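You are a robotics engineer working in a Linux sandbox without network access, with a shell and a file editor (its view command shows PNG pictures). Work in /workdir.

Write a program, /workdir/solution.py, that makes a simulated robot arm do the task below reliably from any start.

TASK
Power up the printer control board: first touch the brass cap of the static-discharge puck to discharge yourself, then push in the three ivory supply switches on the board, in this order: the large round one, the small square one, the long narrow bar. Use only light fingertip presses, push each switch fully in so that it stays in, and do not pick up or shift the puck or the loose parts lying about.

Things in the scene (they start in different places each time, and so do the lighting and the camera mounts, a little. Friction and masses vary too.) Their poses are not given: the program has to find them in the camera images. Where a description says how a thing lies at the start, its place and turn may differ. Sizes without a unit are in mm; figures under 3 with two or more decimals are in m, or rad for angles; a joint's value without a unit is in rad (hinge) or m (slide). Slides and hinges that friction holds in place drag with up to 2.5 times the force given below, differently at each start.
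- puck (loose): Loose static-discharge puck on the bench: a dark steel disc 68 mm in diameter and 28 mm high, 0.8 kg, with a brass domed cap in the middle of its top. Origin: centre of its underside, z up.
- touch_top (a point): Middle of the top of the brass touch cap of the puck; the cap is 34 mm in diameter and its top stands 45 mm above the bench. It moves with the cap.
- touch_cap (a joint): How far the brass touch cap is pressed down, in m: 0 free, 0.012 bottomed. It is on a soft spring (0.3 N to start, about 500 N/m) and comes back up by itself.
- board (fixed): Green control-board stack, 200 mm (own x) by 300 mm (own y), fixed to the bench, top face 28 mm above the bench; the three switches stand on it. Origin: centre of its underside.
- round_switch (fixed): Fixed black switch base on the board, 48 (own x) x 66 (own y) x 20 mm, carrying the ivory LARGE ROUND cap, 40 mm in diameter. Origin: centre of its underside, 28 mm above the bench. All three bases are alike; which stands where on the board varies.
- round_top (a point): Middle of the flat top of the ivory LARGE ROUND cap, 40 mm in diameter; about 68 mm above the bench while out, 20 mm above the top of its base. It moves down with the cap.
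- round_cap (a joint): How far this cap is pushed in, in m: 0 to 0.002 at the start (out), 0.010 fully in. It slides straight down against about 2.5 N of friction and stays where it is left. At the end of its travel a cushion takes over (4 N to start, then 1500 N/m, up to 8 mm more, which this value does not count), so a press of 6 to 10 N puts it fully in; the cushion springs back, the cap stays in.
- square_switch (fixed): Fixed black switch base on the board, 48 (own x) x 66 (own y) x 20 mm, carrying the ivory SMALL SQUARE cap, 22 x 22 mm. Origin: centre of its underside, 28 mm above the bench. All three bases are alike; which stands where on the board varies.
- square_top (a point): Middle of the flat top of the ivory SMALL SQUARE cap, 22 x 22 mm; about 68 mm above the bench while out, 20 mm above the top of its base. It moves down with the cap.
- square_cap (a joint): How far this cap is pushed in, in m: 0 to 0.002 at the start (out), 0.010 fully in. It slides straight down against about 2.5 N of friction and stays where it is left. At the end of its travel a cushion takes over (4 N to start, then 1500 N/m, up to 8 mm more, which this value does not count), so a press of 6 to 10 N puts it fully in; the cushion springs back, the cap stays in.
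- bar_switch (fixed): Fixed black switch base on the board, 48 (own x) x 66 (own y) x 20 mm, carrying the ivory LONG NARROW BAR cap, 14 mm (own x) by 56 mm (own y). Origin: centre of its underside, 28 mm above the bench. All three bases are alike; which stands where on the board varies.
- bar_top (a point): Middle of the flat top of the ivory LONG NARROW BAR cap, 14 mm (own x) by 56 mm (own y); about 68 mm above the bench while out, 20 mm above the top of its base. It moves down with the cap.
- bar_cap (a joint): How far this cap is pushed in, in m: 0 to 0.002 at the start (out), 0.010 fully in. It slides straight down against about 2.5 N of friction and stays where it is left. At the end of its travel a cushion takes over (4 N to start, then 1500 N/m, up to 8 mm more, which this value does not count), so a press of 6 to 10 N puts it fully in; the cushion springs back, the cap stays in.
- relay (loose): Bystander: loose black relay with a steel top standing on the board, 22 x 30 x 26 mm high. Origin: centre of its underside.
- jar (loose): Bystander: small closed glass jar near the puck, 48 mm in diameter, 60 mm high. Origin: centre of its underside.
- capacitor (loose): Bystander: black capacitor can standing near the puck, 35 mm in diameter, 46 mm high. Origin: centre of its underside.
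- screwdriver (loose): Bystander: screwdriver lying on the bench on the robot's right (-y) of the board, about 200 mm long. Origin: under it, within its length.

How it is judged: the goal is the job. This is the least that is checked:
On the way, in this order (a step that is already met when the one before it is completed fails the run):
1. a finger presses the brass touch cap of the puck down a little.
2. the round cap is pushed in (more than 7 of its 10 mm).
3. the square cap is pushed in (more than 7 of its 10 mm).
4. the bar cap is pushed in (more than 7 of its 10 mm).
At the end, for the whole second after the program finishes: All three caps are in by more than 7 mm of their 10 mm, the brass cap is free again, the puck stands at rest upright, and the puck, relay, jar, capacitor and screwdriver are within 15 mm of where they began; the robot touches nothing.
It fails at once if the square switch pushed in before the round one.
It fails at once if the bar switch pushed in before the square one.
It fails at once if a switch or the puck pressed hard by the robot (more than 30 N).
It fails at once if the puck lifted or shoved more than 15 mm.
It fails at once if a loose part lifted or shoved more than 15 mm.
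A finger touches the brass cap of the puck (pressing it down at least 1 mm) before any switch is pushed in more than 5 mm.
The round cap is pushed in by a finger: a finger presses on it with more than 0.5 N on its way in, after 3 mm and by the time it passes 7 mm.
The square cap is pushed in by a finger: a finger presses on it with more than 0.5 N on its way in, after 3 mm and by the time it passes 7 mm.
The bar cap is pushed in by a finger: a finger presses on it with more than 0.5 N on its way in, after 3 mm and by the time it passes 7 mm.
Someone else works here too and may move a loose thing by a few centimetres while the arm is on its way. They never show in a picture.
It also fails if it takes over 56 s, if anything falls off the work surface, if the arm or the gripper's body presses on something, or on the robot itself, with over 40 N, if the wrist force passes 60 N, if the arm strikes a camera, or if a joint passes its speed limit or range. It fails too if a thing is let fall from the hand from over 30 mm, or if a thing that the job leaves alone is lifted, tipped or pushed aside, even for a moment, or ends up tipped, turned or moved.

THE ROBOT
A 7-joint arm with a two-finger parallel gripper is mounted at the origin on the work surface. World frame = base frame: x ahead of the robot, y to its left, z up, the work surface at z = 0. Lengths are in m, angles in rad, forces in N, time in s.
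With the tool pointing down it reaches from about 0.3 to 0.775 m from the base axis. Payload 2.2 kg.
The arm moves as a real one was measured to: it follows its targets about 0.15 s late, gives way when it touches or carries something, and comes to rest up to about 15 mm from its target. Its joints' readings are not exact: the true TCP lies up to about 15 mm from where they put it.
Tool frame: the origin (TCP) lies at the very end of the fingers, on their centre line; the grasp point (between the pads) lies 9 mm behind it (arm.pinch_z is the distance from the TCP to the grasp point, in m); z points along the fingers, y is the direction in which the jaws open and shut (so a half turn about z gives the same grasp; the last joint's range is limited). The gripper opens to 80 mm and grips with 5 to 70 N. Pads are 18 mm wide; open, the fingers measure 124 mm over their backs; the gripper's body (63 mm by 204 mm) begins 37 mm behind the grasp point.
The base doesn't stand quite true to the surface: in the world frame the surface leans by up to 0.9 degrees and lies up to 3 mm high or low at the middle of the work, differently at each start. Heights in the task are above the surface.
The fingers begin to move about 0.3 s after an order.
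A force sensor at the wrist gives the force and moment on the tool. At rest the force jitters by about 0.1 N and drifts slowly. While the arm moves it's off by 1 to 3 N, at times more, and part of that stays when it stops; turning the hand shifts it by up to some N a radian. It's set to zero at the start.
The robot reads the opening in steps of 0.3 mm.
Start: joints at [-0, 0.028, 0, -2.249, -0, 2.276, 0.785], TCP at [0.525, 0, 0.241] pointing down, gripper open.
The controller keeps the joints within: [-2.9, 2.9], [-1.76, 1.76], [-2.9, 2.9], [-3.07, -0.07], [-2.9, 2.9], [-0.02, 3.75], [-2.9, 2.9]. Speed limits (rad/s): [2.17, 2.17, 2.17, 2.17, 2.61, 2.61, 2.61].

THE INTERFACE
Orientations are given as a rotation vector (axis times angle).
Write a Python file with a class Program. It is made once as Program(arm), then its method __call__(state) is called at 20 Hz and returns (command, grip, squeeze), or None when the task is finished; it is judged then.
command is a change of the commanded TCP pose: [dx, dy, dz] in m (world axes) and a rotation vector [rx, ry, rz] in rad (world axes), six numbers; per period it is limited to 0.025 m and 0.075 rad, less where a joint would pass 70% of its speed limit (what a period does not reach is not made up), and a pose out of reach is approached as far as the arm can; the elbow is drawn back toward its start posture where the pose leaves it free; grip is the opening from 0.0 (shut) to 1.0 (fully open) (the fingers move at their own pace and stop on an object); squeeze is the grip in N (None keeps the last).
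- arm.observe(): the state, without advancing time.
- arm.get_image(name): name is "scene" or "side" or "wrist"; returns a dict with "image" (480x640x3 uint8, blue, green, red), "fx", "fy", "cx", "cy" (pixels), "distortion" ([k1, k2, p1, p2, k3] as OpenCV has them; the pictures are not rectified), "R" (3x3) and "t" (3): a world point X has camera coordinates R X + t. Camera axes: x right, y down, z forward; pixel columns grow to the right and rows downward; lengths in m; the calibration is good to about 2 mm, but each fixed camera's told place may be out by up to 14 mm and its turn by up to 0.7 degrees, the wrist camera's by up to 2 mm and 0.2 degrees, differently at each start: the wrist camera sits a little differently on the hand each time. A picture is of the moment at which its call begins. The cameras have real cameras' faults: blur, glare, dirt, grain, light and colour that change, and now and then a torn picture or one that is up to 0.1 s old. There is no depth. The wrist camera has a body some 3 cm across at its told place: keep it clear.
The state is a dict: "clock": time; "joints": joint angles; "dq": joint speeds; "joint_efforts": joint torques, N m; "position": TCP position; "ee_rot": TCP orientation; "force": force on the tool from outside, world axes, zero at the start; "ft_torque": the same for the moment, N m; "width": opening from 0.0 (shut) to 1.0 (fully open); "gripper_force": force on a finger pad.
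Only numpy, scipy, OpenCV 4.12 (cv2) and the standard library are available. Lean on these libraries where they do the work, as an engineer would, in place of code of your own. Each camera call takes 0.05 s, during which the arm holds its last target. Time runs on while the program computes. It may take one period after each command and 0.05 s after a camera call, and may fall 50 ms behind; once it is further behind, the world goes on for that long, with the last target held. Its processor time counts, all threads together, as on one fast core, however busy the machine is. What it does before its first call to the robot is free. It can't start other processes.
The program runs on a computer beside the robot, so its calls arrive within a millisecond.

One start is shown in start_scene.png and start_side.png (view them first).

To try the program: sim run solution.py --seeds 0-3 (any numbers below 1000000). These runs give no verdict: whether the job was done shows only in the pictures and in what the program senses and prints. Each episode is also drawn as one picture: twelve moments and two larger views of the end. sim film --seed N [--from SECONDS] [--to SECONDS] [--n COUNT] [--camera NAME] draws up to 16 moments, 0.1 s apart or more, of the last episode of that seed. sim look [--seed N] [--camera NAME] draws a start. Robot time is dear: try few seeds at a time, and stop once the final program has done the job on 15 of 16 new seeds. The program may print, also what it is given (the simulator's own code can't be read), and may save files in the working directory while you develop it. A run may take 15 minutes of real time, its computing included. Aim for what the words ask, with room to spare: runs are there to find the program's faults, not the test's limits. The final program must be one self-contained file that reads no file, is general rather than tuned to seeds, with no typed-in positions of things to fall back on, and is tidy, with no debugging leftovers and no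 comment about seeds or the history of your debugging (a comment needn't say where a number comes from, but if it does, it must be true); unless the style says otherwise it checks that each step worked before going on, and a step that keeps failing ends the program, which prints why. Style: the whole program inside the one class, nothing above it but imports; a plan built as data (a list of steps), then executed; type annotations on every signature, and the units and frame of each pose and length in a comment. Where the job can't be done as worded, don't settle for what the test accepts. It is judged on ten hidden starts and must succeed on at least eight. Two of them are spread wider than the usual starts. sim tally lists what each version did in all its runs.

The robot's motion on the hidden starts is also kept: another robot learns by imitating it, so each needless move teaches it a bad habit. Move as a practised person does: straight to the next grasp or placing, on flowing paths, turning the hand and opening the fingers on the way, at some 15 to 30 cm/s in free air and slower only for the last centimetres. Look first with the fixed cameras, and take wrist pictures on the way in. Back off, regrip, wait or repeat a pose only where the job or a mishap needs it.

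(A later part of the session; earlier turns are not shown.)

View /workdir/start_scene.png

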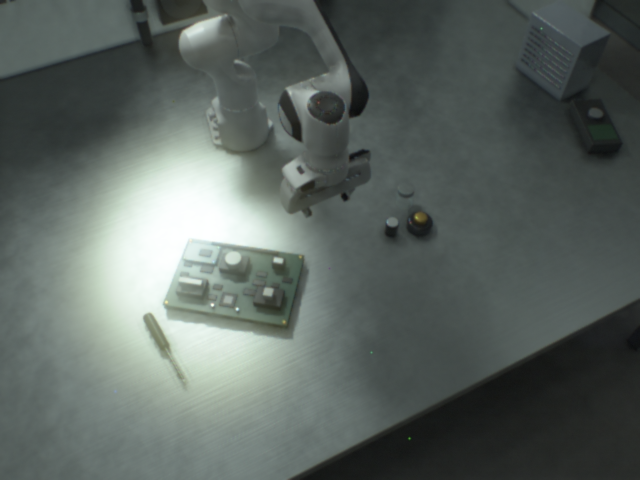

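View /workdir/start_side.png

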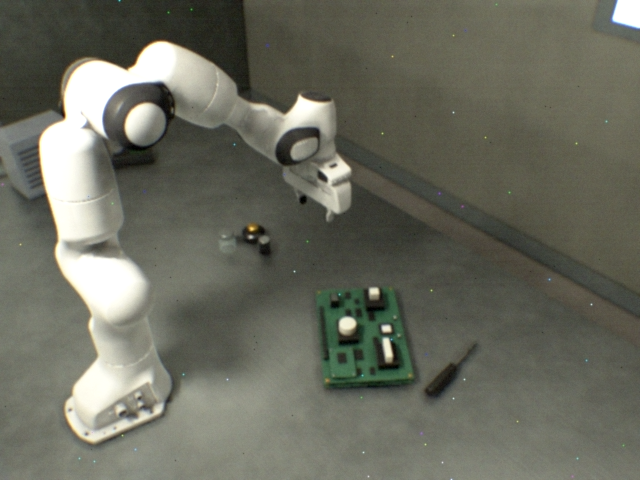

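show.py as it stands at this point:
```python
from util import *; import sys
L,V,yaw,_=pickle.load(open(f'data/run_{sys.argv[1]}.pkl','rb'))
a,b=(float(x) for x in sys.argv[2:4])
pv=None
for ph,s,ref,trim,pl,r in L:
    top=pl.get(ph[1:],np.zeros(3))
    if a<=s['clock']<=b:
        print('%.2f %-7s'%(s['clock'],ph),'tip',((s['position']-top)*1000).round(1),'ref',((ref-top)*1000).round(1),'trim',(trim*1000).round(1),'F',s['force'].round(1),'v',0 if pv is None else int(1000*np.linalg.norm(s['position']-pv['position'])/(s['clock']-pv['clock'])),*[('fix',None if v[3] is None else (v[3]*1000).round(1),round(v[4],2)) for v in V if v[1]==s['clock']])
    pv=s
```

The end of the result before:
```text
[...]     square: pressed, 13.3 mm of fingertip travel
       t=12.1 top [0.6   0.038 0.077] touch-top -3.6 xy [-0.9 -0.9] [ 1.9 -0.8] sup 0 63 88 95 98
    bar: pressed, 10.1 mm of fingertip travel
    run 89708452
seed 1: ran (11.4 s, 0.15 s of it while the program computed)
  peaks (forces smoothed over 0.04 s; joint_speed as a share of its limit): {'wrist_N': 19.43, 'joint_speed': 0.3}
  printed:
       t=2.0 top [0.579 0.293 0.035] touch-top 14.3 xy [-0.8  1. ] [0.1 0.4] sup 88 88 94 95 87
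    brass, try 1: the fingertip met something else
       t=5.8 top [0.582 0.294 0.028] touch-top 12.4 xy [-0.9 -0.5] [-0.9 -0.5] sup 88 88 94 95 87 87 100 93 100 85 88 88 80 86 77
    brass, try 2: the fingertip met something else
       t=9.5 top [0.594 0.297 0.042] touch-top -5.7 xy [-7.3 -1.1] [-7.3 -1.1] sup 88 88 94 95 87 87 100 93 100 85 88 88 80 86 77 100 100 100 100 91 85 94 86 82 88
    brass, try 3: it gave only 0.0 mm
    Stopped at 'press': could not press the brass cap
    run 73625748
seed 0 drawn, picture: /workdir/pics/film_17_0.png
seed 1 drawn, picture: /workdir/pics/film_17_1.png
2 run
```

```bash
cd /workdir; python3 show.py 89708452 0 9.3; python3 show.py 73625748 1 10
```

```text
0.00 Abrass  tip [  50.7 -273.9  194.9] ref [  48.9 -264.1  194.8] trim [-0.  0.  0.] F [0. 0. 0.] v 0
0.24 Abrass  tip [  50.7 -273.9  194.9] ref [  47.5 -256.8  194.2] trim [-0.1  0.5 -0. ] F [ 0.  0. -0.] v 0
0.29 Abrass  tip [  50.7 -273.8  194.9] ref [  45.7 -247.2  192.8] trim [-0.2  1.2 -0. ] F [ 0.1 -1.  -0.1] v 2
0.34 Abrass  tip [  50.7 -272.2  194.9] ref [  43.6 -235.5  189.9] trim [-0.4  2.  -0. ] F [-0.2 -1.5  0.3] v 31
0.39 Abrass  tip [  50.4 -267.7  194.7] ref [  41.1 -222.4  185. ] trim [-0.6  2.8 -0. ] F [-0.6 -2.3  0.9] v 90
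0.44 Abrass  tip [  49.5 -259.8  193.9] ref [  38.7 -209.1  179.5] trim [-0.8  3.2 -0.1] F [ 0.6 -2.5  1. ] v 160
0.49 Abrass  tip [  47.6 -248.5  192.4] ref [  36.2 -195.8  173.6] trim [-0.9  3.5 -0.1] F [ 1.  -1.6  1. ] v 231
0.54 Abrass  tip [  44.4 -234.4  189.8] ref [  33.8 -182.5  167.4] trim [-0.9  3.6 -0.2] F [ 0.  -1.  -0.8] v 292
0.59 Abrass  tip [  40.6 -218.8  186.3] ref [  31.3 -169.3  161.2] trim [-1.   3.7 -0.3] F [-1.1 -0.1  0. ] v 330
0.64 Abrass  tip [  36.6 -202.7  181.5] ref [  28.9 -156.   154.8] trim [-0.9  3.7 -0.4] F [-0.2  1.6  0.8] v 343
0.69 Abrass  tip [  32.7 -187.3  175.9] ref [  26.4 -142.7  148.4] trim [-0.9  3.7 -0.5] F [-1.   1.1  0.4] v 337
0.74 Abrass  tip [  29.  -173.   169.5] ref [  23.9 -129.4  142. ] trim [-0.8  3.7 -0.6] F [-1.8 -0.   0.2] v 322
0.79 Abrass  tip [  25.6 -159.6  162.9] ref [  21.5 -116.2  135.5] trim [-0.8  3.7 -0.7] F [-0.8  0.7 -0.6] v 305
0.84 Abrass  tip [  22.7 -146.9  156.1] ref [  19.  -102.9  129. ] trim [-0.7  3.6 -0.8] F [-0.3 -0.5  0. ] v 293
0.89 Abrass  tip [  20.  -134.5  149.3] ref [ 16.6 -89.6 122.5] trim [-0.6  3.6 -0.9] F [-0.6 -0.8 -1. ] v 288
0.94 Abrass  tip [  17.5 -122.   142.7] ref [ 14.1 -76.3 116. ] trim [-0.5  3.6 -0.9] F [-0.2 -0.9 -0.7] v 287
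0.99 Abrass  tip [  14.8 -109.4  136. ] ref [ 11.7 -63.1 109.5] trim [-0.4  3.7 -1. ] F [ 0.1  0.2 -0.4] v 289
1.04 Abrass  tip [ 11.7 -96.7 129.2] ref [  9.2 -50.  103. ] trim [-0.3  3.7 -1.1] F [0.5 0.4 0.4] v 294
1.09 Abrass  tip [ -8.1 -82.5 134.6] ref [ -3.7 -25.6  99.2] trim [-0.   3.8 -1.2] F [-0.2 -0.1 -0.1] v 297 ('fix', array([490.6, 272.5,  32.8]), 0.92)
1.19 Abrass  tip [-14.8 -57.1 121.8] ref [ -2.4 -16.6  91.2] trim [ 0.1  3.9 -1.3] F [-0.4  1.4 -0.6] v 292
1.24 Abrass  tip [-19.4 -41.7 111. ] ref [-1.4 -3.5 69.9] trim [ 0.7  4.2 -1.7] F [-1.7  1.3 -0.5] v 241 ('fix', array([493. , 267.7,  38.2]), 0.91)
1.34 Abrass  tip [-18.6 -22.6 100.6] ref [-0.7 -1.7 61.9] trim [ 1.1  4.4 -2. ] F [-0.8  1.1 -0.5] v 217
1.39 Abrass  tip [-18.4 -10.2  87.8] ref [-0.5  0.6 45.1] trim [ 3.   4.6 -3.9] F [-0.5  1.8  0.4] v 220 ('fix', array([494. , 264.1,  44.5]), 0.94)
1.49 Abrass  tip [-14.5   2.1  70.8] ref [-0.3  0.3 42.3] trim [ 4.2  4.5 -5.1] F [0.2 2.  0.3] v 213
1.54 Abrass  tip [-12.5   5.3  59.5] ref [-0.   0.2 25.1] trim [ 6.9  3.2 -6.5] F [-0.6  2.3 -0.3] v 204 ('fix', array([494. , 263.1,  47.8]), 0.98)
1.64 Abrass  tip [-7.1  4.3 41.8] ref [-0.   0.2 18. ] trim [ 7.9  2.7 -6.5] F [ 0.4  0.3 -0. ] v 185
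1.69 Abrass  tip [-4.8  2.8 31.5] ref [-0.2  0.1  8.3] trim [ 8.4  2.5 -6.6] F [ 0.3 -0.1 -0.7] v 151 ('fix', array([495.2, 263.7,  51.6]), 0.94)
1.79 Pbrass  tip [-0.7 -0.4 18.4] ref [-0.2  0.1  7. ] trim [ 8.4  2.6 -6.8] F [-0.3 -0.  -0.5] v 140
1.84 Pbrass  tip [ 0.3 -1.3 11.9] ref [-0.2  0.1  5.8] trim [ 8.3  2.9 -6.7] F [ 0.3 -0.3 -0.7] v 132
1.89 Pbrass  tip [ 1.  -1.5  6.4] ref [-0.2  0.1  4.5] trim [ 8.1  3.1 -6.2] F [ 0.7 -0.2 -0.5] v 112
1.94 Pbrass  tip [ 1.4 -1.2  1.9] ref [-0.2  0.1  3.4] trim [ 8.1  3.1 -6.2] F [-0.6 -1.4  1.1] v 88
1.99 Pbrass  tip [ 1.6 -1.1 -0.9] ref [-0.2  0.1  3. ] trim [ 8.1  3.1 -6.2] F [-1.5 -1.4  2.4] v 55
2.04 Pbrass  tip [ 1.9 -0.7 -1.8] ref [-0.2  0.1  2.7] trim [ 8.1  3.1 -6.2] F [-1.4 -1.5  2.9] v 21
2.09 Around  tip [ 29.3 260.9 -18.9] ref [ 26.8 261.3 -12.1] trim [ 8.1  3.1 -6.2] F [-1.9 -1.8  3.8] v 13
2.14 Around  tip [ 29.8 261.5 -18.5] ref [ 26.8 260.9  -7.2] trim [ 8.1  3.1 -6.2] F [-1.7 -1.2  3.6] v 17
2.19 Around  tip [ 30.2 261.8 -18.2] ref [ 26.6 258.8  -0.3] trim [ 8.1  3.1 -6.2] F [-1.8 -1.4  3.3] v 11
2.24 Around  tip [ 30.5 262.1 -18. ] ref [ 26.1 254.3   7.1] trim [ 8.1  3.1 -6.2] F [-2.1 -1.5  3.1] v 9
2.29 Around  tip [ 31.2 262.5 -17.4] ref [ 25.4 247.3  14.9] trim [ 7.5  2.9 -5. ] F [-2.1 -0.6  2.3] v 19
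2.34 Around  tip [ 32.3 262.7 -15.6] ref [ 24.4 237.8  22.7] trim [ 6.7  2.5 -3.2] F [-1.9  0.7  0.8] v 42
2.39 Around  tip [ 34.4 262.4 -12.1] ref [ 23.2 225.9  30.7] trim [ 5.7  1.7 -1.2] F [-1.5  0.6 -1.4] v 82
2.44 Around  tip [ 37.8 260.6  -6.7] ref [ 21.8 212.4  38.7] trim [4.7 0.9 0.2] F [-0.   2.4 -1.7] v 131
2.49 Around  tip [ 41.1 256.    0.1] ref [ 20.4 199.   46.1] trim [4.  0.2 1.2] F [-0.4  2.4 -1.3] v 178
2.54 Around  tip [ 43.1 247.6   8.2] ref [ 19.1 185.6  51.1] trim [ 3.3 -0.3  1.8] F [-1.   2.3 -0.6] v 236
2.59 Around  tip [ 44.  235.6  17.5] ref [ 17.7 172.2  54.2] trim [ 2.9 -0.7  2.2] F [-0.5  1.8 -0.4] v 303
2.64 Around  tip [ 44.  220.5  27.4] ref [ 16.3 158.7  56.2] trim [ 2.4 -1.   2.5] F [ 0.5  1.3 -0.2] v 360
2.69 Around  tip [ 42.9 203.7  37.1] ref [ 14.9 145.3  57.6] trim [ 2.  -1.3  2.7] F [0.2 0.6 0.5] v 389
2.74 Around  tip [ 40.7 186.4  45.6] ref [ 13.5 131.9  58.4] trim [ 1.6 -1.4  2.8] F [ 1.2  1.2 -0.2] v 388
2.79 Around  tip [ 37.4 169.6  51.9] ref [ 12.2 118.4  59. ] trim [ 1.2 -1.5  2.9] F [ 0.9 -0.2  0.4] v 365
2.84 Around  tip [ 33.4 153.8  56. ] ref [ 10.8 105.   59.3] trim [ 0.9 -1.6  2.9] F [ 0.1 -0.6  1.4] v 335
2.89 Around  tip [ 28.8 139.1  58.1] ref [ 9.4 91.6 59.6] trim [ 0.6 -1.6  2.9] F [-0.2 -1.3  1.3] v 310
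2.94 Around  tip [ 24.4 125.3  58.8] ref [ 8.  78.2 59.7] trim [ 0.4 -1.6  2.9] F [0.3 0.5 0.2] v 291
2.99 Around  tip [ 20.5 111.9  58.8] ref [ 6.6 64.7 59.8] trim [ 0.3 -1.7  2.9] F [-0.6 -1.1  0.3] v 277
3.04 Around  tip [17.3 98.7 58.5] ref [ 5.3 51.4 59.9] trim [ 0.1 -1.7  2.9] F [-0.6  0.2  0.8] v 271
3.09 Around  tip [-2.9 95.5 48.6] ref [-7.6 35.7 56.8] trim [-0.1 -1.8  3. ] F [-0.   1.7  0.2] v 270 ('fix', array([485.4,  -7.8,  76.6]), 0.89)
3.19 Around  tip [-6.7 68.5 48.3] ref [-5.3 24.6 58.4] trim [-0.2 -1.8  3. ] F [-0.3 -2.   0.2] v 271
3.24 Around  tip [-7.8 57.6 49.1] ref [-1.4  6.3 52.6] trim [-0.2 -2.   3.2] F [-0.6 -0.6 -0.6] v 227 ('fix', array([485.2,  -8.5,  75.7]), 0.88)
3.34 Around  tip [-5.3 34.9 53.4] ref [ 0.1 -1.  48.1] trim [-0.2 -2.1  3.3] F [ 0.5 -1.2 -0.5] v 231
3.39 Around  tip [-3.6 23.9 56.8] ref [ 1.5 -6.8 34.6] trim [-0.2 -2.3  3.1] F [-0.2 -0.5  1.1] v 239 ('fix', array([485.1,  -8.8,  75.1]), 0.83)
3.49 Around  tip [-3.1  2.5 57.6] ref [ 1.6 -7.5 27.9] trim [-0.1 -2.3  2.9] F [ 0.8 -0.9  0.1] v 213
3.54 Around  tip [-3.8 -5.3 56.6] ref [ 0.5 -2.2 20.8] trim [ 0.9 -1.4  0.1] F [ 0.3 -2.   0. ] v 164 ('fix', array([485.4,  -9. ,  74.8]), 0.98)
3.64 Around  tip [ -4.2 -12.7  47.7] ref [ 0.3 -1.4 16.1] trim [ 1.5 -0.7 -2. ] F [-0.6 -1.3 -0.1] v 115
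3.69 Around  tip [ -4.6 -13.1  40.8] ref [ 0.  -0.4  9.2] trim [ 3.   1.5 -4.8] F [-0.  -1.4  0.4] v 140 ('fix', array([485.4,  -8.9,  74.8]), 1.0)
3.79 Pround  tip [-5.1 -8.6 25.3] ref [ 0.  -0.4  8. ] trim [ 3.6  2.4 -5.7] F [ 0.  -0.4 -0.2] v 161
3.84 Pround  tip [-5.4 -5.6 18. ] ref [ 0.  -0.4  6.7] trim [ 4.4  3.  -6.2] F [ 0.3  0.5 -0.4] v 158
3.89 Pround  tip [-5.3 -2.9 11.7] ref [ 0.  -0.4  5.5] trim [ 5.2  3.4 -6.4] F [-0.   0.4 -1. ] v 136
3.94 Pround  tip [-4.7 -0.9  6.3] ref [ 0.  -0.4  4.2] trim [ 5.9  3.4 -6.1] F [-0.6  0.9 -1.5] v 115
3.99 Pround  tip [-3.7  0.4  2.3] ref [ 0.  -0.4  3. ] trim [ 6.5  3.3 -5.3] F [-0.4  1.  -0.5] v 87
4.04 Pround  tip [-2.3  1.  -0.4] ref [ 0.  -0.4  1.7] trim [ 6.8  3.1 -4.4] F [-0.5  0.4  0.3] v 61
4.09 Pround  tip [-1.3  1.  -1.7] ref [ 0.  -0.4  0.6] trim [ 6.8  3.1 -4.4] F [-3.6  0.3  3.4] v 32
4.14 Pround  tip [-0.7  1.  -1.9] ref [ 0.  -0.4 -0.5] trim [ 6.8  3.1 -4.4] F [-3.4 -0.2  3.2] v 13
4.19 Pround  tip [ 0.   1.  -1.5] ref [ 0.  -0.4 -1.8] trim [ 6.8  2.9 -3.8] F [-0.1 -0.1 -0.1] v 16
4.24 Pround  tip [ 1.   1.  -1.2] ref [ 0.  -0.4 -3. ] trim [ 6.7  2.7 -3.5] F [ 0.2 -0.1  0.4] v 18
4.29 Pround  tip [ 1.6  1.  -1.4] ref [ 0.  -0.4 -4.3] trim [ 6.5  2.5 -3.3] F [0.1 0.1 0.2] v 12
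4.34 Pround  tip [ 1.8  0.9 -1.9] ref [ 0.  -0.4 -5.4] trim [ 6.5  2.5 -3.3] F [-1.7  0.4  3.6] v 11
4.39 Pround  tip [ 1.8  0.9 -2.2] ref [ 0.  -0.4 -6.4] trim [ 6.5  2.5 -3.3] F [-1.3  0.6  3.7] v 6
4.44 Pround  tip [ 1.7  0.9 -2.4] ref [ 0.  -0.4 -7.4] trim [ 6.5  2.5 -3.3] F [-1.3  0.6  3.9] v 3
4.49 Pround  tip [ 1.7  0.9 -2.6] ref [ 0.  -0.4 -8.5] trim [ 6.5  2.5 -3.3] F [-1.4  0.8  3.9] v 4
4.54 Pround  tip [ 1.7  0.9 -3. ] ref [ 0.  -0.4 -9.4] trim [ 6.5  2.5 -3.3] F [-1.2  0.7  4.2] v 8
4.59 Pround  tip [ 1.7  0.9 -3.7] ref [  0.   -0.4 -10.4] trim [ 6.5  2.5 -3.3] F [-1.   0.6  4.1] v 13
4.64 Pround  tip [ 1.7  1.  -4.6] ref [  0.   -0.4 -11.3] trim [ 6.5  2.5 -3.3] F [-0.8  0.5  4.3] v 17
4.69 Pround  tip [ 1.7  1.  -5.5] ref [  0.   -0.4 -12.2] trim [ 6.5  2.5 -3.3] F [-1.   0.2  4.4] v 19
4.74 Pround  tip [ 1.7  1.  -6.6] ref [  0.   -0.4 -13.2] trim [ 6.5  2.5 -3.3] F [-0.7  0.3  4.4] v 21
4.79 Pround  tip [ 1.7  1.  -7.7] ref [  0.   -0.4 -14.1] trim [ 6.5  2.5 -3.3] F [-0.8  0.3  4.2] v 21
4.84 Pround  tip [ 1.8  1.1 -8.7] ref [  0.   -0.4 -15.1] trim [ 6.5  2.5 -3.3] F [-0.7  0.4  4.3] v 20
4.89 Pround  tip [ 1.8  1.1 -9.6] ref [  0.   -0.4 -15.8] trim [ 6.5  2.5 -3.3] F [-0.9  0.3  5.1] v 19
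4.94 Pround  tip [  1.8   1.1 -10.4] ref [  0.   -0.4 -16.4] trim [ 6.5  2.5 -3.3] F [-1.2  0.4  6.2] v 16
4.99 Pround  tip [  1.8   1.1 -11. ] ref [  0.   -0.4 -16.9] trim [ 6.5  2.5 -3.3] F [-1.5  0.2  6.8] v 10
5.04 Pround  tip [  1.8   1.1 -11.3] ref [  0.   -0.4 -17.2] trim [ 6.5  2.5 -3.3] F [-2.   0.1  7.2] v 5
5.09 Pround  tip [  1.8   1.1 -11.4] ref [  0.   -0.4 -17.6] trim [ 6.5  2.5 -3.3] F [-2.   0.2  7.4] v 3
5.14 Pround  tip [  1.8   1.1 -11.5] ref [  0.   -0.4 -18. ] trim [ 6.5  2.5 -3.3] F [-2.2  0.1  7.4] v 1
5.19 Pround  tip [  1.8   1.1 -11.6] ref [  0.   -0.4 -18.4] trim [ 6.5  2.5 -3.3] F [-2.1  0.   7.7] v 1
5.24 Pround  tip [  1.8   1.1 -11.7] ref [  0.   -0.4 -18.7] trim [ 6.5  2.5 -3.3] F [-2.1  0.1  8. ] v 2
5.29 Pround  tip [  1.8   1.1 -11.9] ref [  0.   -0.4 -19.1] trim [ 6.5  2.5 -3.3] F [-2.2  0.1  8.2] v 3
5.34 Pround  tip [  1.8   1.1 -12.1] ref [  0.   -0.4 -19.5] trim [ 6.5  2.5 -3.3] F [-2.2  0.2  8.5] v 3
5.39 Pround  tip [  1.8   1.1 -12.3] ref [  0.   -0.4 -19.9] trim [ 6.5  2.5 -3.3] F [-2.3  0.3  8.7] v 3
5.44 Pround  tip [  1.8   1.1 -12.4] ref [  0.   -0.4 -20.2] trim [ 6.5  2.5 -3.3] F [-2.5  0.2  9.1] v 3
5.49 Pround  tip [  1.8   1.1 -12.6] ref [  0.   -0.4 -20.6] trim [ 6.5  2.5 -3.3] F [-2.3  0.   9.3] v 3
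5.54 Asquare tip [-57.9 126.3 -12.8] ref [-59.6 124.8 -18.1] trim [ 6.5  2.5 -3.3] F [-2.5  0.1  9.5] v 3
5.59 Asquare tip [-57.9 126.3 -12.9] ref [-59.6 124.8 -13.1] trim [ 6.5  2.5 -3.3] F [-2.7  0.2  9.7] v 3
5.64 Asquare tip [-57.8 126.3 -13. ] ref [-59.6 124.8  -5.6] trim [ 6.5  2.5 -3.3] F [-2.6  0.1  9.6] v 2
5.69 Asquare tip [-57.7 126.3 -13. ] ref [-59.6 124.8   2.4] trim [ 6.5  2.5 -3.3] F [-4.1  0.1  9.8] v 2
5.74 Asquare tip [-57.6 126.3 -12.8] ref [-59.6 124.8  10.4] trim [ 6.5  2.5 -3.3] F [-5.5  0.1  9.3] v 4
5.79 Asquare tip [-57.1 126.3 -11.9] ref [-58.5 122.5  18.4] trim [ 6.5  2.5 -3.3] F [-7.4 -0.4  7.4] v 21
5.84 Asquare tip [-55.8 126.3  -9.5] ref [-56.4 118.   26.4] trim [ 6.5  2.5 -3.3] F [-3.7 -0.4  2.9] v 53
5.89 Asquare tip [-53.4 126.3  -5.6] ref [-53.2 111.3  34.4] trim [ 5.5  2.3 -1.4] F [-0.5 -0.6 -0.3] v 93
5.94 Asquare tip [-50.1 126.   -0.1] ref [-48.8 102.2  42.4] trim [4.2 1.9 0.8] F [ 0.4  0.8 -0.5] v 126
5.99 Asquare tip [-47.  124.6   6.7] ref [-43.6  91.2  49.2] trim [3.  1.3 2.7] F [ 0.5  1.7 -0.7] v 153
6.04 Asquare tip [-43.7 121.3  15.1] ref [-37.9  79.3  53.8] trim [2.3 0.8 3.9] F [ 0.3  1.5 -0.6] v 189
6.09 Asquare tip [-40.4 115.4  24.9] ref [-32.1  67.1  55.9] trim [1.8 0.4 4.5] F [ 0.1  2.7 -0.7] v 239
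6.14 Asquare tip [-36.8 106.1  35.8] ref [-26.3  55.   57.4] trim [1.6 0.1 4.8] F [-0.9  2.4  0.2] v 294
6.19 Asquare tip [-33.3  93.7  46.6] ref [-20.7  43.3  58.3] trim [ 1.4 -0.1  4.9] F [-0.3  0.7  1.2] v 336
6.24 Asquare tip [-30.   79.6  53.9] ref [-10.8  22.7  58.8] trim [ 1.4 -0.3  4.7] F [-0.8  0.2  1.9] v 350 ('fix', array([ 545.1, -134.4,   77.1]), 0.89)
6.34 Asquare tip [-24.1  50.5  65.5] ref [-6.6 13.8 58.3] trim [ 1.4 -0.3  4.5] F [-0.2 -2.3  2. ] v 318
6.39 Asquare tip [-22.   39.9  68.8] ref [-0.1  0.9 49.8] trim [ 1.7 -0.5  4.1] F [-0.8 -0.9  0.4] v 228 ('fix', array([ 544.6, -135.3,   74.7]), 1.0)
6.49 Asquare tip [-15.2  21.2  70.1] ref [ 2.  -3.9 43.7] trim [ 1.9 -0.6  3.8] F [-0.8 -0.8 -0.2] v 199
6.54 Asquare tip [-11.1  13.7  70.7] ref [ 2.3 -4.3 30. ] trim [ 2.4 -0.8  2.5] F [-0.6 -1.2  1.1] v 176 ('fix', array([ 544.6, -135.3,   74.4]), 1.0)
6.64 Asquare tip [-4.7  0.9 63.1] ref [ 1.6 -3.1 24.2] trim [ 2.8 -1.   1.7] F [ 0.7 -1.   1. ] v 163
6.69 Asquare tip [-3.5 -3.9 55.9] ref [ 0.3 -0.9 15.7] trim [ 4.2 -0.3 -2.6] F [ 2.1 -1.1  1.5] v 165 ('fix', array([ 545.5, -135.2,   75.8]), 1.0)
6.79 Asquare tip [-4. -7. 38.] ref [ 0.2 -0.6 12.2] trim [ 5.   0.2 -4.4] F [-0.2 -1.1 -0.8] v 182
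6.84 Asquare tip [-5.1 -6.4 27.8] ref [-0.2 -0.2  7.3] trim [ 6.2  1.2 -5.4] F [ 0.5 -1.   0. ] v 180 ('fix', array([ 546.4, -135.2,   76.6]), 0.98)
6.94 Psquare tip [-4.1 -2.6 12.5] ref [-0.2 -0.2  6. ] trim [ 6.7  1.4 -5.4] F [-0.1  0.5 -0.6] v 158
6.99 Psquare tip [-3.3 -0.9  6.7] ref [-0.2 -0.2  4.8] trim [ 7.1  1.5 -4.9] F [ 0.   0.3 -0.9] v 121
7.04 Psquare tip [-2.2  0.2  2.7] ref [-0.2 -0.2  3.5] trim [ 7.4  1.4 -4.1] F [-0.2  0.1 -0.6] v 86
7.09 Psquare tip [-0.9  0.7  0.2] ref [-0.2 -0.2  2.3] trim [ 7.5  1.3 -3.1] F [-0.3  0.6 -0.5] v 57
7.14 Psquare tip [ 0.4  0.8 -1.1] ref [-0.2 -0.2  1. ] trim [ 7.4  1.1 -2.2] F [-0.   0.5 -0. ] v 35
7.19 Psquare tip [ 1.4  0.7 -1.4] ref [-0.2 -0.2 -0.2] trim [ 7.2  1.  -1.4] F [ 0.1  0.3 -0. ] v 22
7.24 Psquare tip [ 2.3  0.5 -1.1] ref [-0.2 -0.2 -1.5] trim [ 6.8  0.9 -0.8] F [ 0.3  0.3 -0.4] v 18
7.29 Psquare tip [ 2.8  0.4 -0.8] ref [-0.2 -0.2 -2.7] trim [ 6.3  0.8 -0.4] F [-0.   0.1  0. ] v 12
7.34 Psquare tip [ 3.   0.4 -0.7] ref [-0.2 -0.2 -4. ] trim [ 5.9  0.7 -0.3] F [0.3 0.  0.1] v 3
7.39 Psquare tip [ 2.9  0.3 -0.8] ref [-0.2 -0.2 -5.2] trim [ 5.4  0.6 -0.3] F [-0.   0.1  0.2] v 2
7.44 Psquare tip [ 2.8  0.3 -1. ] ref [-0.2 -0.2 -6.5] trim [ 4.9  0.6 -0.5] F [-0.1  0.3 -0.1] v 5
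7.49 Psquare tip [ 2.5  0.3 -1.6] ref [-0.2 -0.2 -7.7] trim [ 4.5  0.5 -0.8] F [0.1 0.2 0.4] v 12
7.54 Psquare tip [ 2.4  0.1 -2.1] ref [-0.2 -0.2 -8.9] trim [ 4.5  0.5 -0.8] F [-0.4  1.4  3.9] v 11
7.59 Psquare tip [ 2.4  0.2 -2.3] ref [ -0.2  -0.2 -10. ] trim [ 4.5  0.5 -0.8] F [-0.4  0.6  4.2] v 3
7.64 Psquare tip [ 2.4  0.2 -2.4] ref [ -0.2  -0.2 -11.1] trim [ 4.5  0.5 -0.8] F [-0.4  0.8  4.5] v 2
7.69 Psquare tip [ 2.4  0.2 -2.7] ref [ -0.2  -0.2 -12.1] trim [ 4.5  0.5 -0.8] F [-0.4  1.   4.9] v 5
7.74 Psquare tip [ 2.4  0.2 -3.2] ref [ -0.2  -0.2 -13.1] trim [ 4.5  0.5 -0.8] F [-0.5  0.9  5.2] v 10
< truncated lines 138-189 >
...34
2.30 up      tip [586.9 296.4  45.4] ref [578.8 293.3  70.1] trim [ 6.6  1.  -2.6] F [-1.5 -0.5  1.8] v 65
2.35 up      tip [588.5 297.   49.5] ref [578.8 293.3  71.2] trim [ 5.1  0.4 -0.4] F [-0.4  0.2  0.5] v 88
2.40 up      tip [590.3 297.7  54. ] ref [578.8 293.3  71.9] trim [ 3.4 -0.2  1.6] F [ 0.2 -0.4  0.6] v 99
2.45 up      tip [591.9 298.4  58.5] ref [578.8 293.3  72.4] trim [ 1.4 -1.   3.2] F [ 0.3 -0.4  0.3] v 95
2.50 up      tip [592.6 298.7  62.6] ref [578.8 293.3  72.7] trim [-0.6 -1.8  4.4] F [0.8 0.6 0.4] v 82
2.55 up      tip [592.4 298.6  65.9] ref [578.8 293.3  75.5] trim [-2.7 -2.6  5.3] F [0.5 0.5 0. ] v 67
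2.60 up      tip [591.3 298.2  68.5] ref [578.8 293.3  80.8] trim [-4.5 -3.3  5.8] F [0.2 0.5 0.5] v 56
2.65 up      tip [589.6 297.5  70.4] ref [578.8 293.3  88.6] trim [-6.1 -3.9  6.2] F [0.4 0.4 0.4] v 53
2.70 up      tip [587.6 296.7  72.1] ref [578.8 293.3  96.6] trim [-7.4 -4.4  6.5] F [-0.  -0.3 -0.2] v 55
2.75 up      tip [585.8 295.9  74.7] ref [578.8 293.3 104.6] trim [-8.5 -4.8  7.1] F [-0.3 -0.2 -0.6] v 63
2.80 up      tip [584.6 295.4  78.9] ref [578.8 293.3 112.6] trim [-9.4 -5.1  8.1] F [-0.5 -0.2 -0.7] v 89
2.85 up      tip [583.9 294.9  85.3] ref [578.8 293.3 120.6] trim [-10.1  -5.3   9.3] F [ 0.1 -0.2 -1.3] v 128
2.90 up      tip [583.4 294.6  93.7] ref [578.8 293.3 128.6] trim [-10.8  -5.5  10.5] F [-0.5  0.3 -1. ] v 168
2.95 up      tip [582.9 294.3 103.6] ref [578.8 293.3 136.6] trim [-11.4  -5.7  11.4] F [-0.9 -0.3 -0.5] v 198
3.00 up      tip [582.3 294.  114.3] ref [578.8 293.3 144.6] trim [-11.9  -5.8  11.8] F [-0.6 -0.2 -0.4] v 215
3.05 up      tip [581.4 293.5 125.4] ref [578.8 293.3 152.6] trim [-12.3  -5.8  11.8] F [-0.1 -0.9 -0.6] v 221
3.10 up      tip [580.3 293.1 136.1] ref [578.8 293.3 160.6] trim [-12.5  -5.8  11.4] F [ 0.1 -0.2  0. ] v 216
3.15 up      tip [579.1 292.6 146.2] ref [578.8 293.3 168.6] trim [-12.6  -5.7  10.7] F [0.2 0.1 0.9] v 204
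3.20 up      tip [577.9 292.2 155.5] ref [578.8 293.3 176.6] trim [-12.4  -5.5   9.8] F [ 0.8  0.  -0.5] v 188
3.25 up      tip [576.8 291.8 164. ] ref [578.8 293.3 184.6] trim [-12.1  -5.3   8.8] F [ 0.2  0.7 -0.3] v 170
3.30 up      tip [575.9 291.4 171.7] ref [578.8 293.3 192.6] trim [-11.7  -5.    7.9] F [-0.   0.4 -0. ] v 154
3.35 up      tip [575.2 291.1 178.7] ref [578.8 293.3 200.6] trim [-11.2  -4.7   7.1] F [-0.7 -0.5 -0.1] v 140
3.40 up      tip [574.6 290.8 185.1] ref [578.8 293.3 208.6] trim [-10.5  -4.3   6.6] F [ 0.3 -0.3  0.1] v 129
3.45 up      tip [574.  290.5 191.3] ref [578.8 293.3 216.6] trim [-9.8 -3.9  6.3] F [-0.1  0.2  0.4] v 124
3.50 up      tip [573.5 290.1 197.6] ref [578.8 293.3 224.6] trim [-9.  -3.4  6.2] F [-0.6  0.1 -0.7] v 125
3.55 up      tip [573.3 290.  204.3] ref [578.8 293.3 232.6] trim [-8.2 -2.9  6.4] F [-0.5  0.2 -1.1] v 134
3.60 up      tip [573.5 290.  211.6] ref [578.8 293.3 240.6] trim [-7.4 -2.4  6.7] F [-0.2 -0.2 -1.4] v 146
3.65 up      tip [574.1 290.2 219.5] ref [578.8 293.3 248.6] trim [-6.7 -1.9  7. ] F [-0.   0.1 -1.4] v 158
3.70 up      tip [574.8 290.6 227.9] ref [578.8 293.3 256.1] trim [-6.1 -1.5  7.2] F [-0.2 -0.3 -1. ] v 167
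3.75 up      tip [575.6 291.  236.4] ref [578.8 293.3 261.1] trim [-5.6 -1.2  7.4] F [ 1.1  0.2 -0.2] v 172
3.80 up      tip [576.3 291.5 245.1] ref [578.8 293.3 264.2] trim [-5.2 -0.9  7.4] F [ 0.7 -0.1  0. ] v 173
3.85 up      tip [576.9 291.9 253.5] ref [578.8 293.3 266.2] trim [-5.  -0.7  7.3] F [ 0.5  0.5 -0.3] v 169
3.90 up      tip [577.3 292.2 261.2] ref [578.8 293.3 267.6] trim [-4.7 -0.5  7. ] F [-0.5  0.2  0.4] v 153
3.95 up      tip [577.5 292.4 267.3] ref [578.8 293.3 268.4] trim [-4.5 -0.4  6.4] F [-0.7 -0.1 -0.1] v 122
4.00 up      tip [577.5 292.6 271.4] ref [578.8 293.3 269. ] trim [-4.3 -0.3  5.5] F [-0.1  0.3  0.8] v 81
4.05 up      tip [577.4 292.7 273.5] ref [578.8 293.3 269.3] trim [-4.1 -0.2  4.5] F [0.  0.4 1. ] v 41
4.10 Abrass  tip [-13.2   1.3 243.7] ref [ -7.3   1.2 230.9] trim [-3.6  0.1  3.2] F [-0.1  0.3  0.2] v 9 ('fix', array([590.5, 291.4,  30.2]), 0.88)
4.25 Abrass  tip [-13.5   0.9 243. ] ref [ -4.9   0.8 224.2] trim [-3.2  0.2  2.4] F [ 0.1 -0.1 -0.3] v 5
4.30 Abrass  tip [-11.7   0.4 250.4] ref [ -0.9   0.1 216. ] trim [-1.6  0.5 -0.1] F [0.2 0.6 0.8] v 7 ('fix', array([588.7, 291.8,  22.5]), 1.0)
4.40 Abrass  tip [-11.4  -1.5 244.7] ref [ -0.6   0.1 208. ] trim [-0.7  0.8 -1.4] F [-0.4  0.3  1.6] v 60
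4.45 Abrass  tip [-11.2  -3.1 239. ] ref [ -0.2   0.  192. ] trim [ 1.9  2.  -4.8] F [-0.1  0.1  1.9] v 118 ('fix', None, 0.94)
4.55 Abrass  tip [ -9.1  -4.6 221.4] ref [ -0.1   0.  184. ] trim [ 3.1  2.7 -6.3] F [ 1.3 -0.2  1. ] v 177
4.60 Abrass  tip [ -7.6  -4.5 210.9] ref [ -0.   0. 168.] trim [ 4.8  3.8 -7.7] F [ 1.  -0.5  1. ] v 212 ('fix', None, 1.0)
4.70 Abrass  tip [ -4.3  -2.8 188.4] ref [ -0.   0. 160.] trim [ 5.4  4.2 -7.9] F [ 1.  -0.9 -1.4] v 227
4.75 Abrass  tip [  0.5  -3.5 178.9] ref [  1.1  -0.5 145.2] trim [ 6.   4.6 -6.9] F [ 0.7  0.2 -0.1] v 216 ('fix', array([585. , 293.3,  21.3]), 0.85)
4.85 Abrass  tip [  2.6  -1.8 159.8] ref [  0.7  -0.3 137.2] trim [ 6.2  4.6 -6.2] F [ 0.6  0.3 -0.7] v 192
4.90 Abrass  tip [  4.   -1.4 150.8] ref [  0.4  -0.1 117.9] trim [ 5.6  4.5 -5.1] F [ 0.2  0.1 -0.5] v 163 ('fix', array([583.6, 293.7,  22.9]), 0.88)
5.00 Abrass  tip [  4.4   0.5 136.6] ref [  0.3  -0.1 108.6] trim [ 5.2  4.4 -4.7] F [-0.4 -0.3  0. ] v 144
5.05 Abrass  tip [  4.8   1.1 127.2] ref [ 0.2 -0.1 87.3] trim [ 4.2  3.6 -5.2] F [-0.5  0.1  0.1] v 131 ('fix', array([584.1, 294.1,  27. ]), 0.88)
5.15 Abrass  tip [  3.7   2.2 112.1] ref [ 0.1 -0.1 78. ] trim [ 3.8  3.2 -5.6] F [ 0.  -0.2  0.2] v 152
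5.20 Abrass  tip [  3.7   2.3 101.7] ref [ 0.3 -0.  57.6] trim [ 3.2  2.5 -6.6] F [0.  0.4 0.6] v 169 ('fix', array([582.2, 293.6,  26.7]), 0.81)
5.30 Abrass  tip [ 1.9  1.7 82.4] ref [ 0.2 -0.  48.4] trim [ 3.   2.3 -7. ] F [-0.5 -0.5 -0.1] v 194
5.35 Abrass  tip [ 2.5  1.3 71.4] ref [ 0.5  0.  32.9] trim [ 3.   2.  -7.4] F [-0.1 -0.7  0.1] v 198 ('fix', array([581.2, 293.9,  29.2]), 0.86)
5.45 Abrass  tip [ 1.1  0.4 51.1] ref [ 0.3  0.  25.3] trim [ 3.1  2.  -7.5] F [ 0.2 -0.  -1. ] v 203
5.50 Abrass  tip [ 0.5  0.  41.5] ref [ 0.1  0.  13.7] trim [ 3.3  2.1 -6.6] F [-0.  -0.4 -0.4] v 192 ('fix', array([583.9, 294.6,  37.7]), 0.78)
5.60 Abrass  tip [-0.6 -0.5 24.4] ref [ 0.   0.  10.5] trim [ 3.4  2.1 -6. ] F [-0.   0.6 -1.2] v 171
5.65 Abrass  tip [-1.  -0.5 17.4] ref [0.  0.  8.6] trim [ 3.6  2.2 -5.3] F [1.3 0.3 1.1] v 139
5.70 Pbrass  tip [-0.9 -0.5 12.4] ref [0.  0.  8.2] trim [ 3.6  2.2 -5.3] F [-0.5 -0.3  3.8] v 100
5.75 up      tip [580.9 293.4  37.2] ref [581.8 293.7  38.7] trim [ 3.6  2.2 -5.3] F [-4.2 -1.5 14.9] v 64
5.80 up      tip [581.2 293.6  37.4] ref [581.8 293.7  43.7] trim [ 3.6  2.2 -5.3] F [-3.3 -1.8 11.6] v 8
5.85 up      tip [581.9 293.9  38.2] ref [581.8 293.7  51.2] trim [ 3.6  2.2 -5.3] F [-1.6 -0.8  6.2] v 22
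5.90 up      tip [581.9 294.   38.2] ref [581.8 293.7  56.4] trim [ 3.6  2.2 -5.3] F [-2.3 -1.1  5.8] v 1
5.95 up      tip [582.2 294.1  38.6] ref [581.8 293.7  59.7] trim [ 3.5  2.2 -4.9] F [-3.3 -1.5  4.8] v 8
6.00 up      tip [583.  294.5  40. ] ref [581.8 293.7  61.9] trim [ 3.4  2.1 -3.6] F [-3.5 -1.9  4.2] v 34
6.05 up      tip [584.4 295.2  43. ] ref [581.8 293.7  63.3] trim [ 3.   1.8 -1.9] F [-1.9 -1.6  3.4] v 67
6.10 up      tip [585.9 296.   47. ] ref [581.8 293.7  64.3] trim [ 2.3  1.5 -0.2] F [-1.9 -0.6  1.5] v 85
6.15 up      tip [587.5 296.7  50.9] ref [581.8 293.7  64.9] trim [1.5 1.  1.3] F [0.4 0.4 0.1] v 86
6.20 up      tip [588.8 297.4  54.5] ref [581.8 293.7  65.3] trim [0.4 0.5 2.5] F [-0.2  0.6  0.5] v 77
6.25 up      tip [589.9 297.9  57.5] ref [581.8 293.7  65.5] trim [-0.8 -0.1  3.5] F [0.2 0.6 0.7] v 64
6.30 up      tip [590.5 298.2  59.9] ref [581.8 293.7  68.3] trim [-2.1 -0.8  4.2] F [ 0.3  0.1 -0. ] v 49
6.35 up      tip [590.6 298.2  61.6] ref [581.7 293.7  73.5] trim [-3.4 -1.4  4.7] F [ 0.1  0.1 -0. ] v 35
6.40 up      tip [590.2 297.9  62.9] ref [581.7 293.7  81.3] trim [-4.7 -2.1  5.1] F [0.1 0.5 0.1] v 26
6.45 up      tip [589.5 297.6  64.1] ref [581.7 293.7  89.3] trim [-5.9 -2.6  5.6] F [ 0.2  0.  -0.8] v 29
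6.50 up      tip [588.8 297.2  66.3] ref [581.7 293.7  97.3] trim [-6.9 -3.2  6.3] F [ 0.  -0.3 -1.5] v 45
6.55 up      tip [588.4 296.9  70.2] ref [581.7 293.7 105.3] trim [-7.9 -3.6  7.5] F [-0.3  0.6 -1.1] v 79
6.60 up      tip [588.2 296.7  76.4] ref [581.7 293.7 113.3] trim [-8.9 -4.1  9. ] F [-0.2  0.1 -1.9] v 124
6.65 up      tip [588.2 296.5  84.8] ref [581.7 293.7 121.3] trim [-9.9 -4.5 10.4] F [-0.  -0.6 -1.2] v 168
6.70 up      tip [587.9 296.3  94.9] ref [581.7 293.7 129.3] trim [-10.8  -4.9  11.5] F [-1.  -1.5 -0.2] v 200
6.75 up      tip [587.3 295.9 105.9] ref [581.7 293.7 137.3] trim [-11.6  -5.2  12.1] F [ 0.6  0.1 -0. ] v 220
6.80 up      tip [586.3 295.4 117.2] ref [581.7 293.7 145.3] trim [-12.3  -5.4  12.2] F [-0.5  0.7 -1.2] v 227
6.85 up      tip [585.  294.8 128.3] ref [581.7 293.7 153.3] trim [-12.8  -5.6  11.9] F [ 0.   0.6 -0.4] v 223
6.90 up      tip [583.4 294.1 138.7] ref [581.7 293.7 161.3] trim [-13.1  -5.6  11.2] F [ 0.1 -0.  -0. ] v 211
6.95 up      tip [581.8 293.4 148.3] ref [581.7 293.7 169.3] trim [-13.1  -5.6  10.3] F [-1.3  0.3  0.7] v 194
7.00 up      tip [580.3 292.7 157. ] ref [581.7 293.7 177.3] trim [-12.9  -5.4   9.2] F [-0.5 -0.2  0.3] v 176
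7.05 up      tip [579.1 292.2 164.8] ref [581.7 293.7 185.3] trim [-12.5  -5.2   8.2] F [ 0.3  0.1 -0. ] v 158
7.10 up      tip [578.3 291.8 172. ] ref [581.7 293.7 193.3] trim [-12.   -4.9   7.3] F [-0.6  0.4  0.4] v 144
7.15 up      tip [577.6 291.5 178.6] ref [581.7 293.7 201.3] trim [-11.3  -4.6   6.7] F [-0.2  1.2  0.3] v 133
7.20 up      tip [577.1 291.2 184.9] ref [581.7 293.7 209.3] trim [-10.6  -4.2   6.2] F [-0.5  0.4 -0.4] v 125
7.25 up      tip [576.5 290.8 191. ] ref [581.7 293.7 217.3] trim [-9.9 -3.7  6.1] F [-0.1 -0.2 -0.5] v 123
7.30 up      tip [576.1 290.5 197.4] ref [581.7 293.7 225.3] trim [-9.  -3.3  6.2] F [-0.3 -0.9 -0.9] v 127
7.35 up      tip [576.1 290.4 204.3] ref [581.7 293.7 233.3] trim [-8.2 -2.8  6.5] F [-1.2 -0.5 -0.3] v 138
7.40 up      tip [576.4 290.5 211.9] ref [581.7 293.7 241.3] trim [-7.4 -2.3  6.8] F [-0.4 -0.6 -0.4] v 151
7.45 up      tip [577.  290.8 220.1] ref [581.7 293.7 249.3] trim [-6.7 -1.8  7.1] F [0.3 0.1 0.6] v 163
7.50 up      tip [577.7 291.1 228.6] ref [581.7 293.7 256.5] trim [-6.1 -1.4  7.3] F [-0.  -0.5  0.5] v 171
7.55 up      tip [578.5 291.6 237.3] ref [581.7 293.7 261.3] trim [-5.6 -1.1  7.4] F [-0.5 -0.6 -0. ] v 175
7.60 up      tip [579.2 292.  246. ] ref [581.7 293.7 264.3] trim [-5.2 -0.8  7.4] F [-0.1  0.1 -0.2] v 174
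7.65 up      tip [579.8 292.4 254.4] ref [581.7 293.7 266.3] trim [-4.9 -0.6  7.3] F [-0.3 -0.5  0.6] v 168
7.70 up      tip [580.2 292.7 261.9] ref [581.7 293.7 267.6] trim [-4.7 -0.5  6.9] F [-0.1 -0.3  1.2] v 149
7.75 up      tip [580.4 292.9 267.8] ref [581.7 293.7 268.4] trim [-4.5 -0.4  6.2] F [-0.2 -0.6  1.8] v 117
7.80 up      tip [580.3 293.1 271.6] ref [581.7 293.7 269. ] trim [-4.3 -0.2  5.3] F [-0.4 -0.1  1.8] v 76
7.85 up      tip [580.3 293.1 273.5] ref [581.7 293.7 269.3] trim [-4.1 -0.2  4.3] F [-0.3  0.3  0.9] v 36
7.90 Abrass  tip [-14.3  -2.  252.2] ref [ -8.   -0.9 239.7] trim [-3.5  0.1  3.1] F [-0.2 -0.1  0.3] v 6 ('fix', array([594.4, 295.1,  21.6]), 1.0)
8.05 Abrass  tip [-14.6  -2.3 251.5] ref [ -5.4  -0.6 233.1] trim [-3.1  0.3  2.3] F [-0.   0.2 -0.1] v 5
8.10 Abrass  tip [-14.6  -2.4 251.1] ref [ -1.6  -0.2 217.1] trim [-1.5  0.8 -0. ] F [0.  0.4 1. ] v 7 ('fix', None, 1.0)
8.20 Abrass  tip [-14.5  -3.7 245.4] ref [ -1.   -0.1 209.1] trim [-0.4  1.2 -1.3] F [-0.1  0.9  0.4] v 58
8.25 Abrass  tip [-14.4  -4.7 239.8] ref [ -0.3  -0.  193.1] trim [ 2.5  2.5 -4.4] F [-0.9  0.1  1.3] v 114 ('fix', None, 1.0)
8.35 Abrass  tip [-12.   -5.4 222.3] ref [ -0.2  -0.  185.1] trim [ 3.9  3.2 -5.7] F [-0.7  0.1  0.2] v 176
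8.40 Abrass  tip [-10.1  -5.1 211.8] ref [ -0.1  -0.  169.1] trim [ 6.2  4.5 -7.1] F [ 0.7 -0.3  0.8] v 213 ('fix', None, 1.0)
8.50 Abrass  tip [ -6.   -3.3 189.5] ref [ -0.   -0.  161.1] trim [ 7.1  5.  -7.3] F [ 0.2  0.1 -1.2] v 227
8.55 Abrass  tip [ -0.4  -3.3 179.6] ref [  1.2  -0.3 145.6] trim [ 7.8  5.4 -6.5] F [-0.1  0.7 -0.6] v 212 ('fix', array([590.5, 296.1,  21.1]), 0.91)
8.65 Abrass  tip [  2.8  -1.5 160.9] ref [  0.8  -0.2 137.6] trim [ 8.   5.5 -5.9] F [-0.3  0.3 -0.9] v 190
8.70 Abrass  tip [  4.6  -1.  151.9] ref [  0.4  -0.1 118.2] trim [ 7.2  5.4 -4.9] F [ 0.7  0.1 -0.9] v 162 ('fix', array([589.1, 296.6,  22.9]), 0.85)
8.80 Abrass  tip [  5.3   0.3 137.2] ref [  0.3  -0.1 109. ] trim [ 6.7  5.3 -4.5] F [ 0.3 -0.4 -0.7] v 148
8.85 Abrass  tip [  6.7   1.  129.3] ref [ 0.5 -0.  89.3] trim [ 5.3  4.7 -5. ] F [ 0.4 -0.4  0.3] v 134 ('fix', array([587.7, 296.2,  23.4]), 0.94)
8.95 Abrass  tip [  6.    2.4 114.2] ref [ 0.3 -0.  80.1] trim [ 4.7  4.3 -5.4] F [-0.5  0.2 -0.5] v 151
9.00 Abrass  tip [  5.5   2.8 105.8] ref [ 0.1 -0.  61.6] trim [ 3.5  3.4 -6.5] F [0.3 0.  0.1] v 168 ('fix', array([588.6, 296. ,  29.1]), 0.86)
9.10 Abrass  tip [ 3.3  2.6 86.3] ref [ 0.1 -0.  52.3] trim [ 3.1  3.  -6.9] F [-0.3 -0.5 -0.6] v 196
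9.15 Abrass  tip [ 2.1  2.2 76.3] ref [ 0.  -0.  33.8] trim [ 2.8  2.5 -7.2] F [0.2 0.3 0.5] v 202 ('fix', array([593.7, 297. ,  40.7]), 0.83)
9.25 Abrass  tip [ 0.2  1.2 55.9] ref [ 0.  -0.  24.6] trim [ 2.8  2.3 -7.2] F [ 0.3  0.1 -0.2] v 204
9.30 Abrass  tip [-6.2 -0.2 27. ] ref [-4.5 -0.8 -3.3] trim [ 3.1  2.2 -7.1] F [ 0.5  0.6 -0.2] v 193 ('fix', array([594.3, 297.7,  44.2]), 0.89)
9.40 Abrass  tip [-7.3 -1.2  8.2] ref [-3.7 -0.6 -5.1] trim [ 3.4  2.2 -7. ] F [-0.6  0.3 -0.1] v 188
9.45 Abrass  tip [-7.5 -1.2 -0.1] ref [-2.8 -0.5 -4.4] trim [ 3.7  2.3 -6.6] F [-0.3  1.4  2.9] v 166
9.50 up      tip [586.7 296.3  36.8] ref [591.2 296.9  40.5] trim [ 3.7  2.3 -6.6] F [-7.7 -2.6 21. ] v 110
9.55 up      tip [587.9 296.8  37.2] ref [591.2 296.9  45.5] trim [ 3.7  2.3 -6.6] F [-4.1 -1.1 13.7] v 27
9.60 up      tip [590.  297.6  39.3] ref [591.2 296.9  53. ] trim [ 3.7  2.3 -6.6] F [-1.4  0.4  6.1] v 59
9.65 up      tip [590.9 297.7  40. ] ref [591.2 296.9  61. ] trim [ 3.7  2.3 -6.6] F [-2.3 -0.6  5.4] v 23
9.70 up      tip [591.4 297.9  40.4] ref [591.2 296.9  67.8] trim [ 3.7  2.3 -6.6] F [-3.  -1.1  4.7] v 13
9.75 up      tip [592.4 298.3  41.6] ref [591.2 296.9  72.2] trim [ 3.5  2.1 -5.3] F [-3.1 -1.   3.6] v 32
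9.80 up      tip [594.  299.   44.5] ref [591.2 296.9  75.1] trim [ 3.1  1.8 -3.3] F [-2.4 -1.4  2.7] v 67
9.85 up      tip [596.  299.8  49. ] ref [591.2 296.9  77. ] trim [ 2.4  1.3 -0.9] F [-0.7 -0.4  0.3] v 99
9.90 up      tip [598.2 300.6  54.5] ref [591.2 296.9  78.2] trim [1.3 0.8 1.5] F [ 0.2 -0.1 -0.4] v 119
9.95 up      tip [599.7 301.1  60.4] ref [591.2 296.9  79. ] trim [0.  0.1 3.5] F [ 0.2  0.1 -0.4] v 122
10.00 up      tip [600.5 301.3  66.3] ref [591.2 296.9  79.5] trim [-1.4 -0.5  5. ] F [0.7 0.4 0.1] v 117
```

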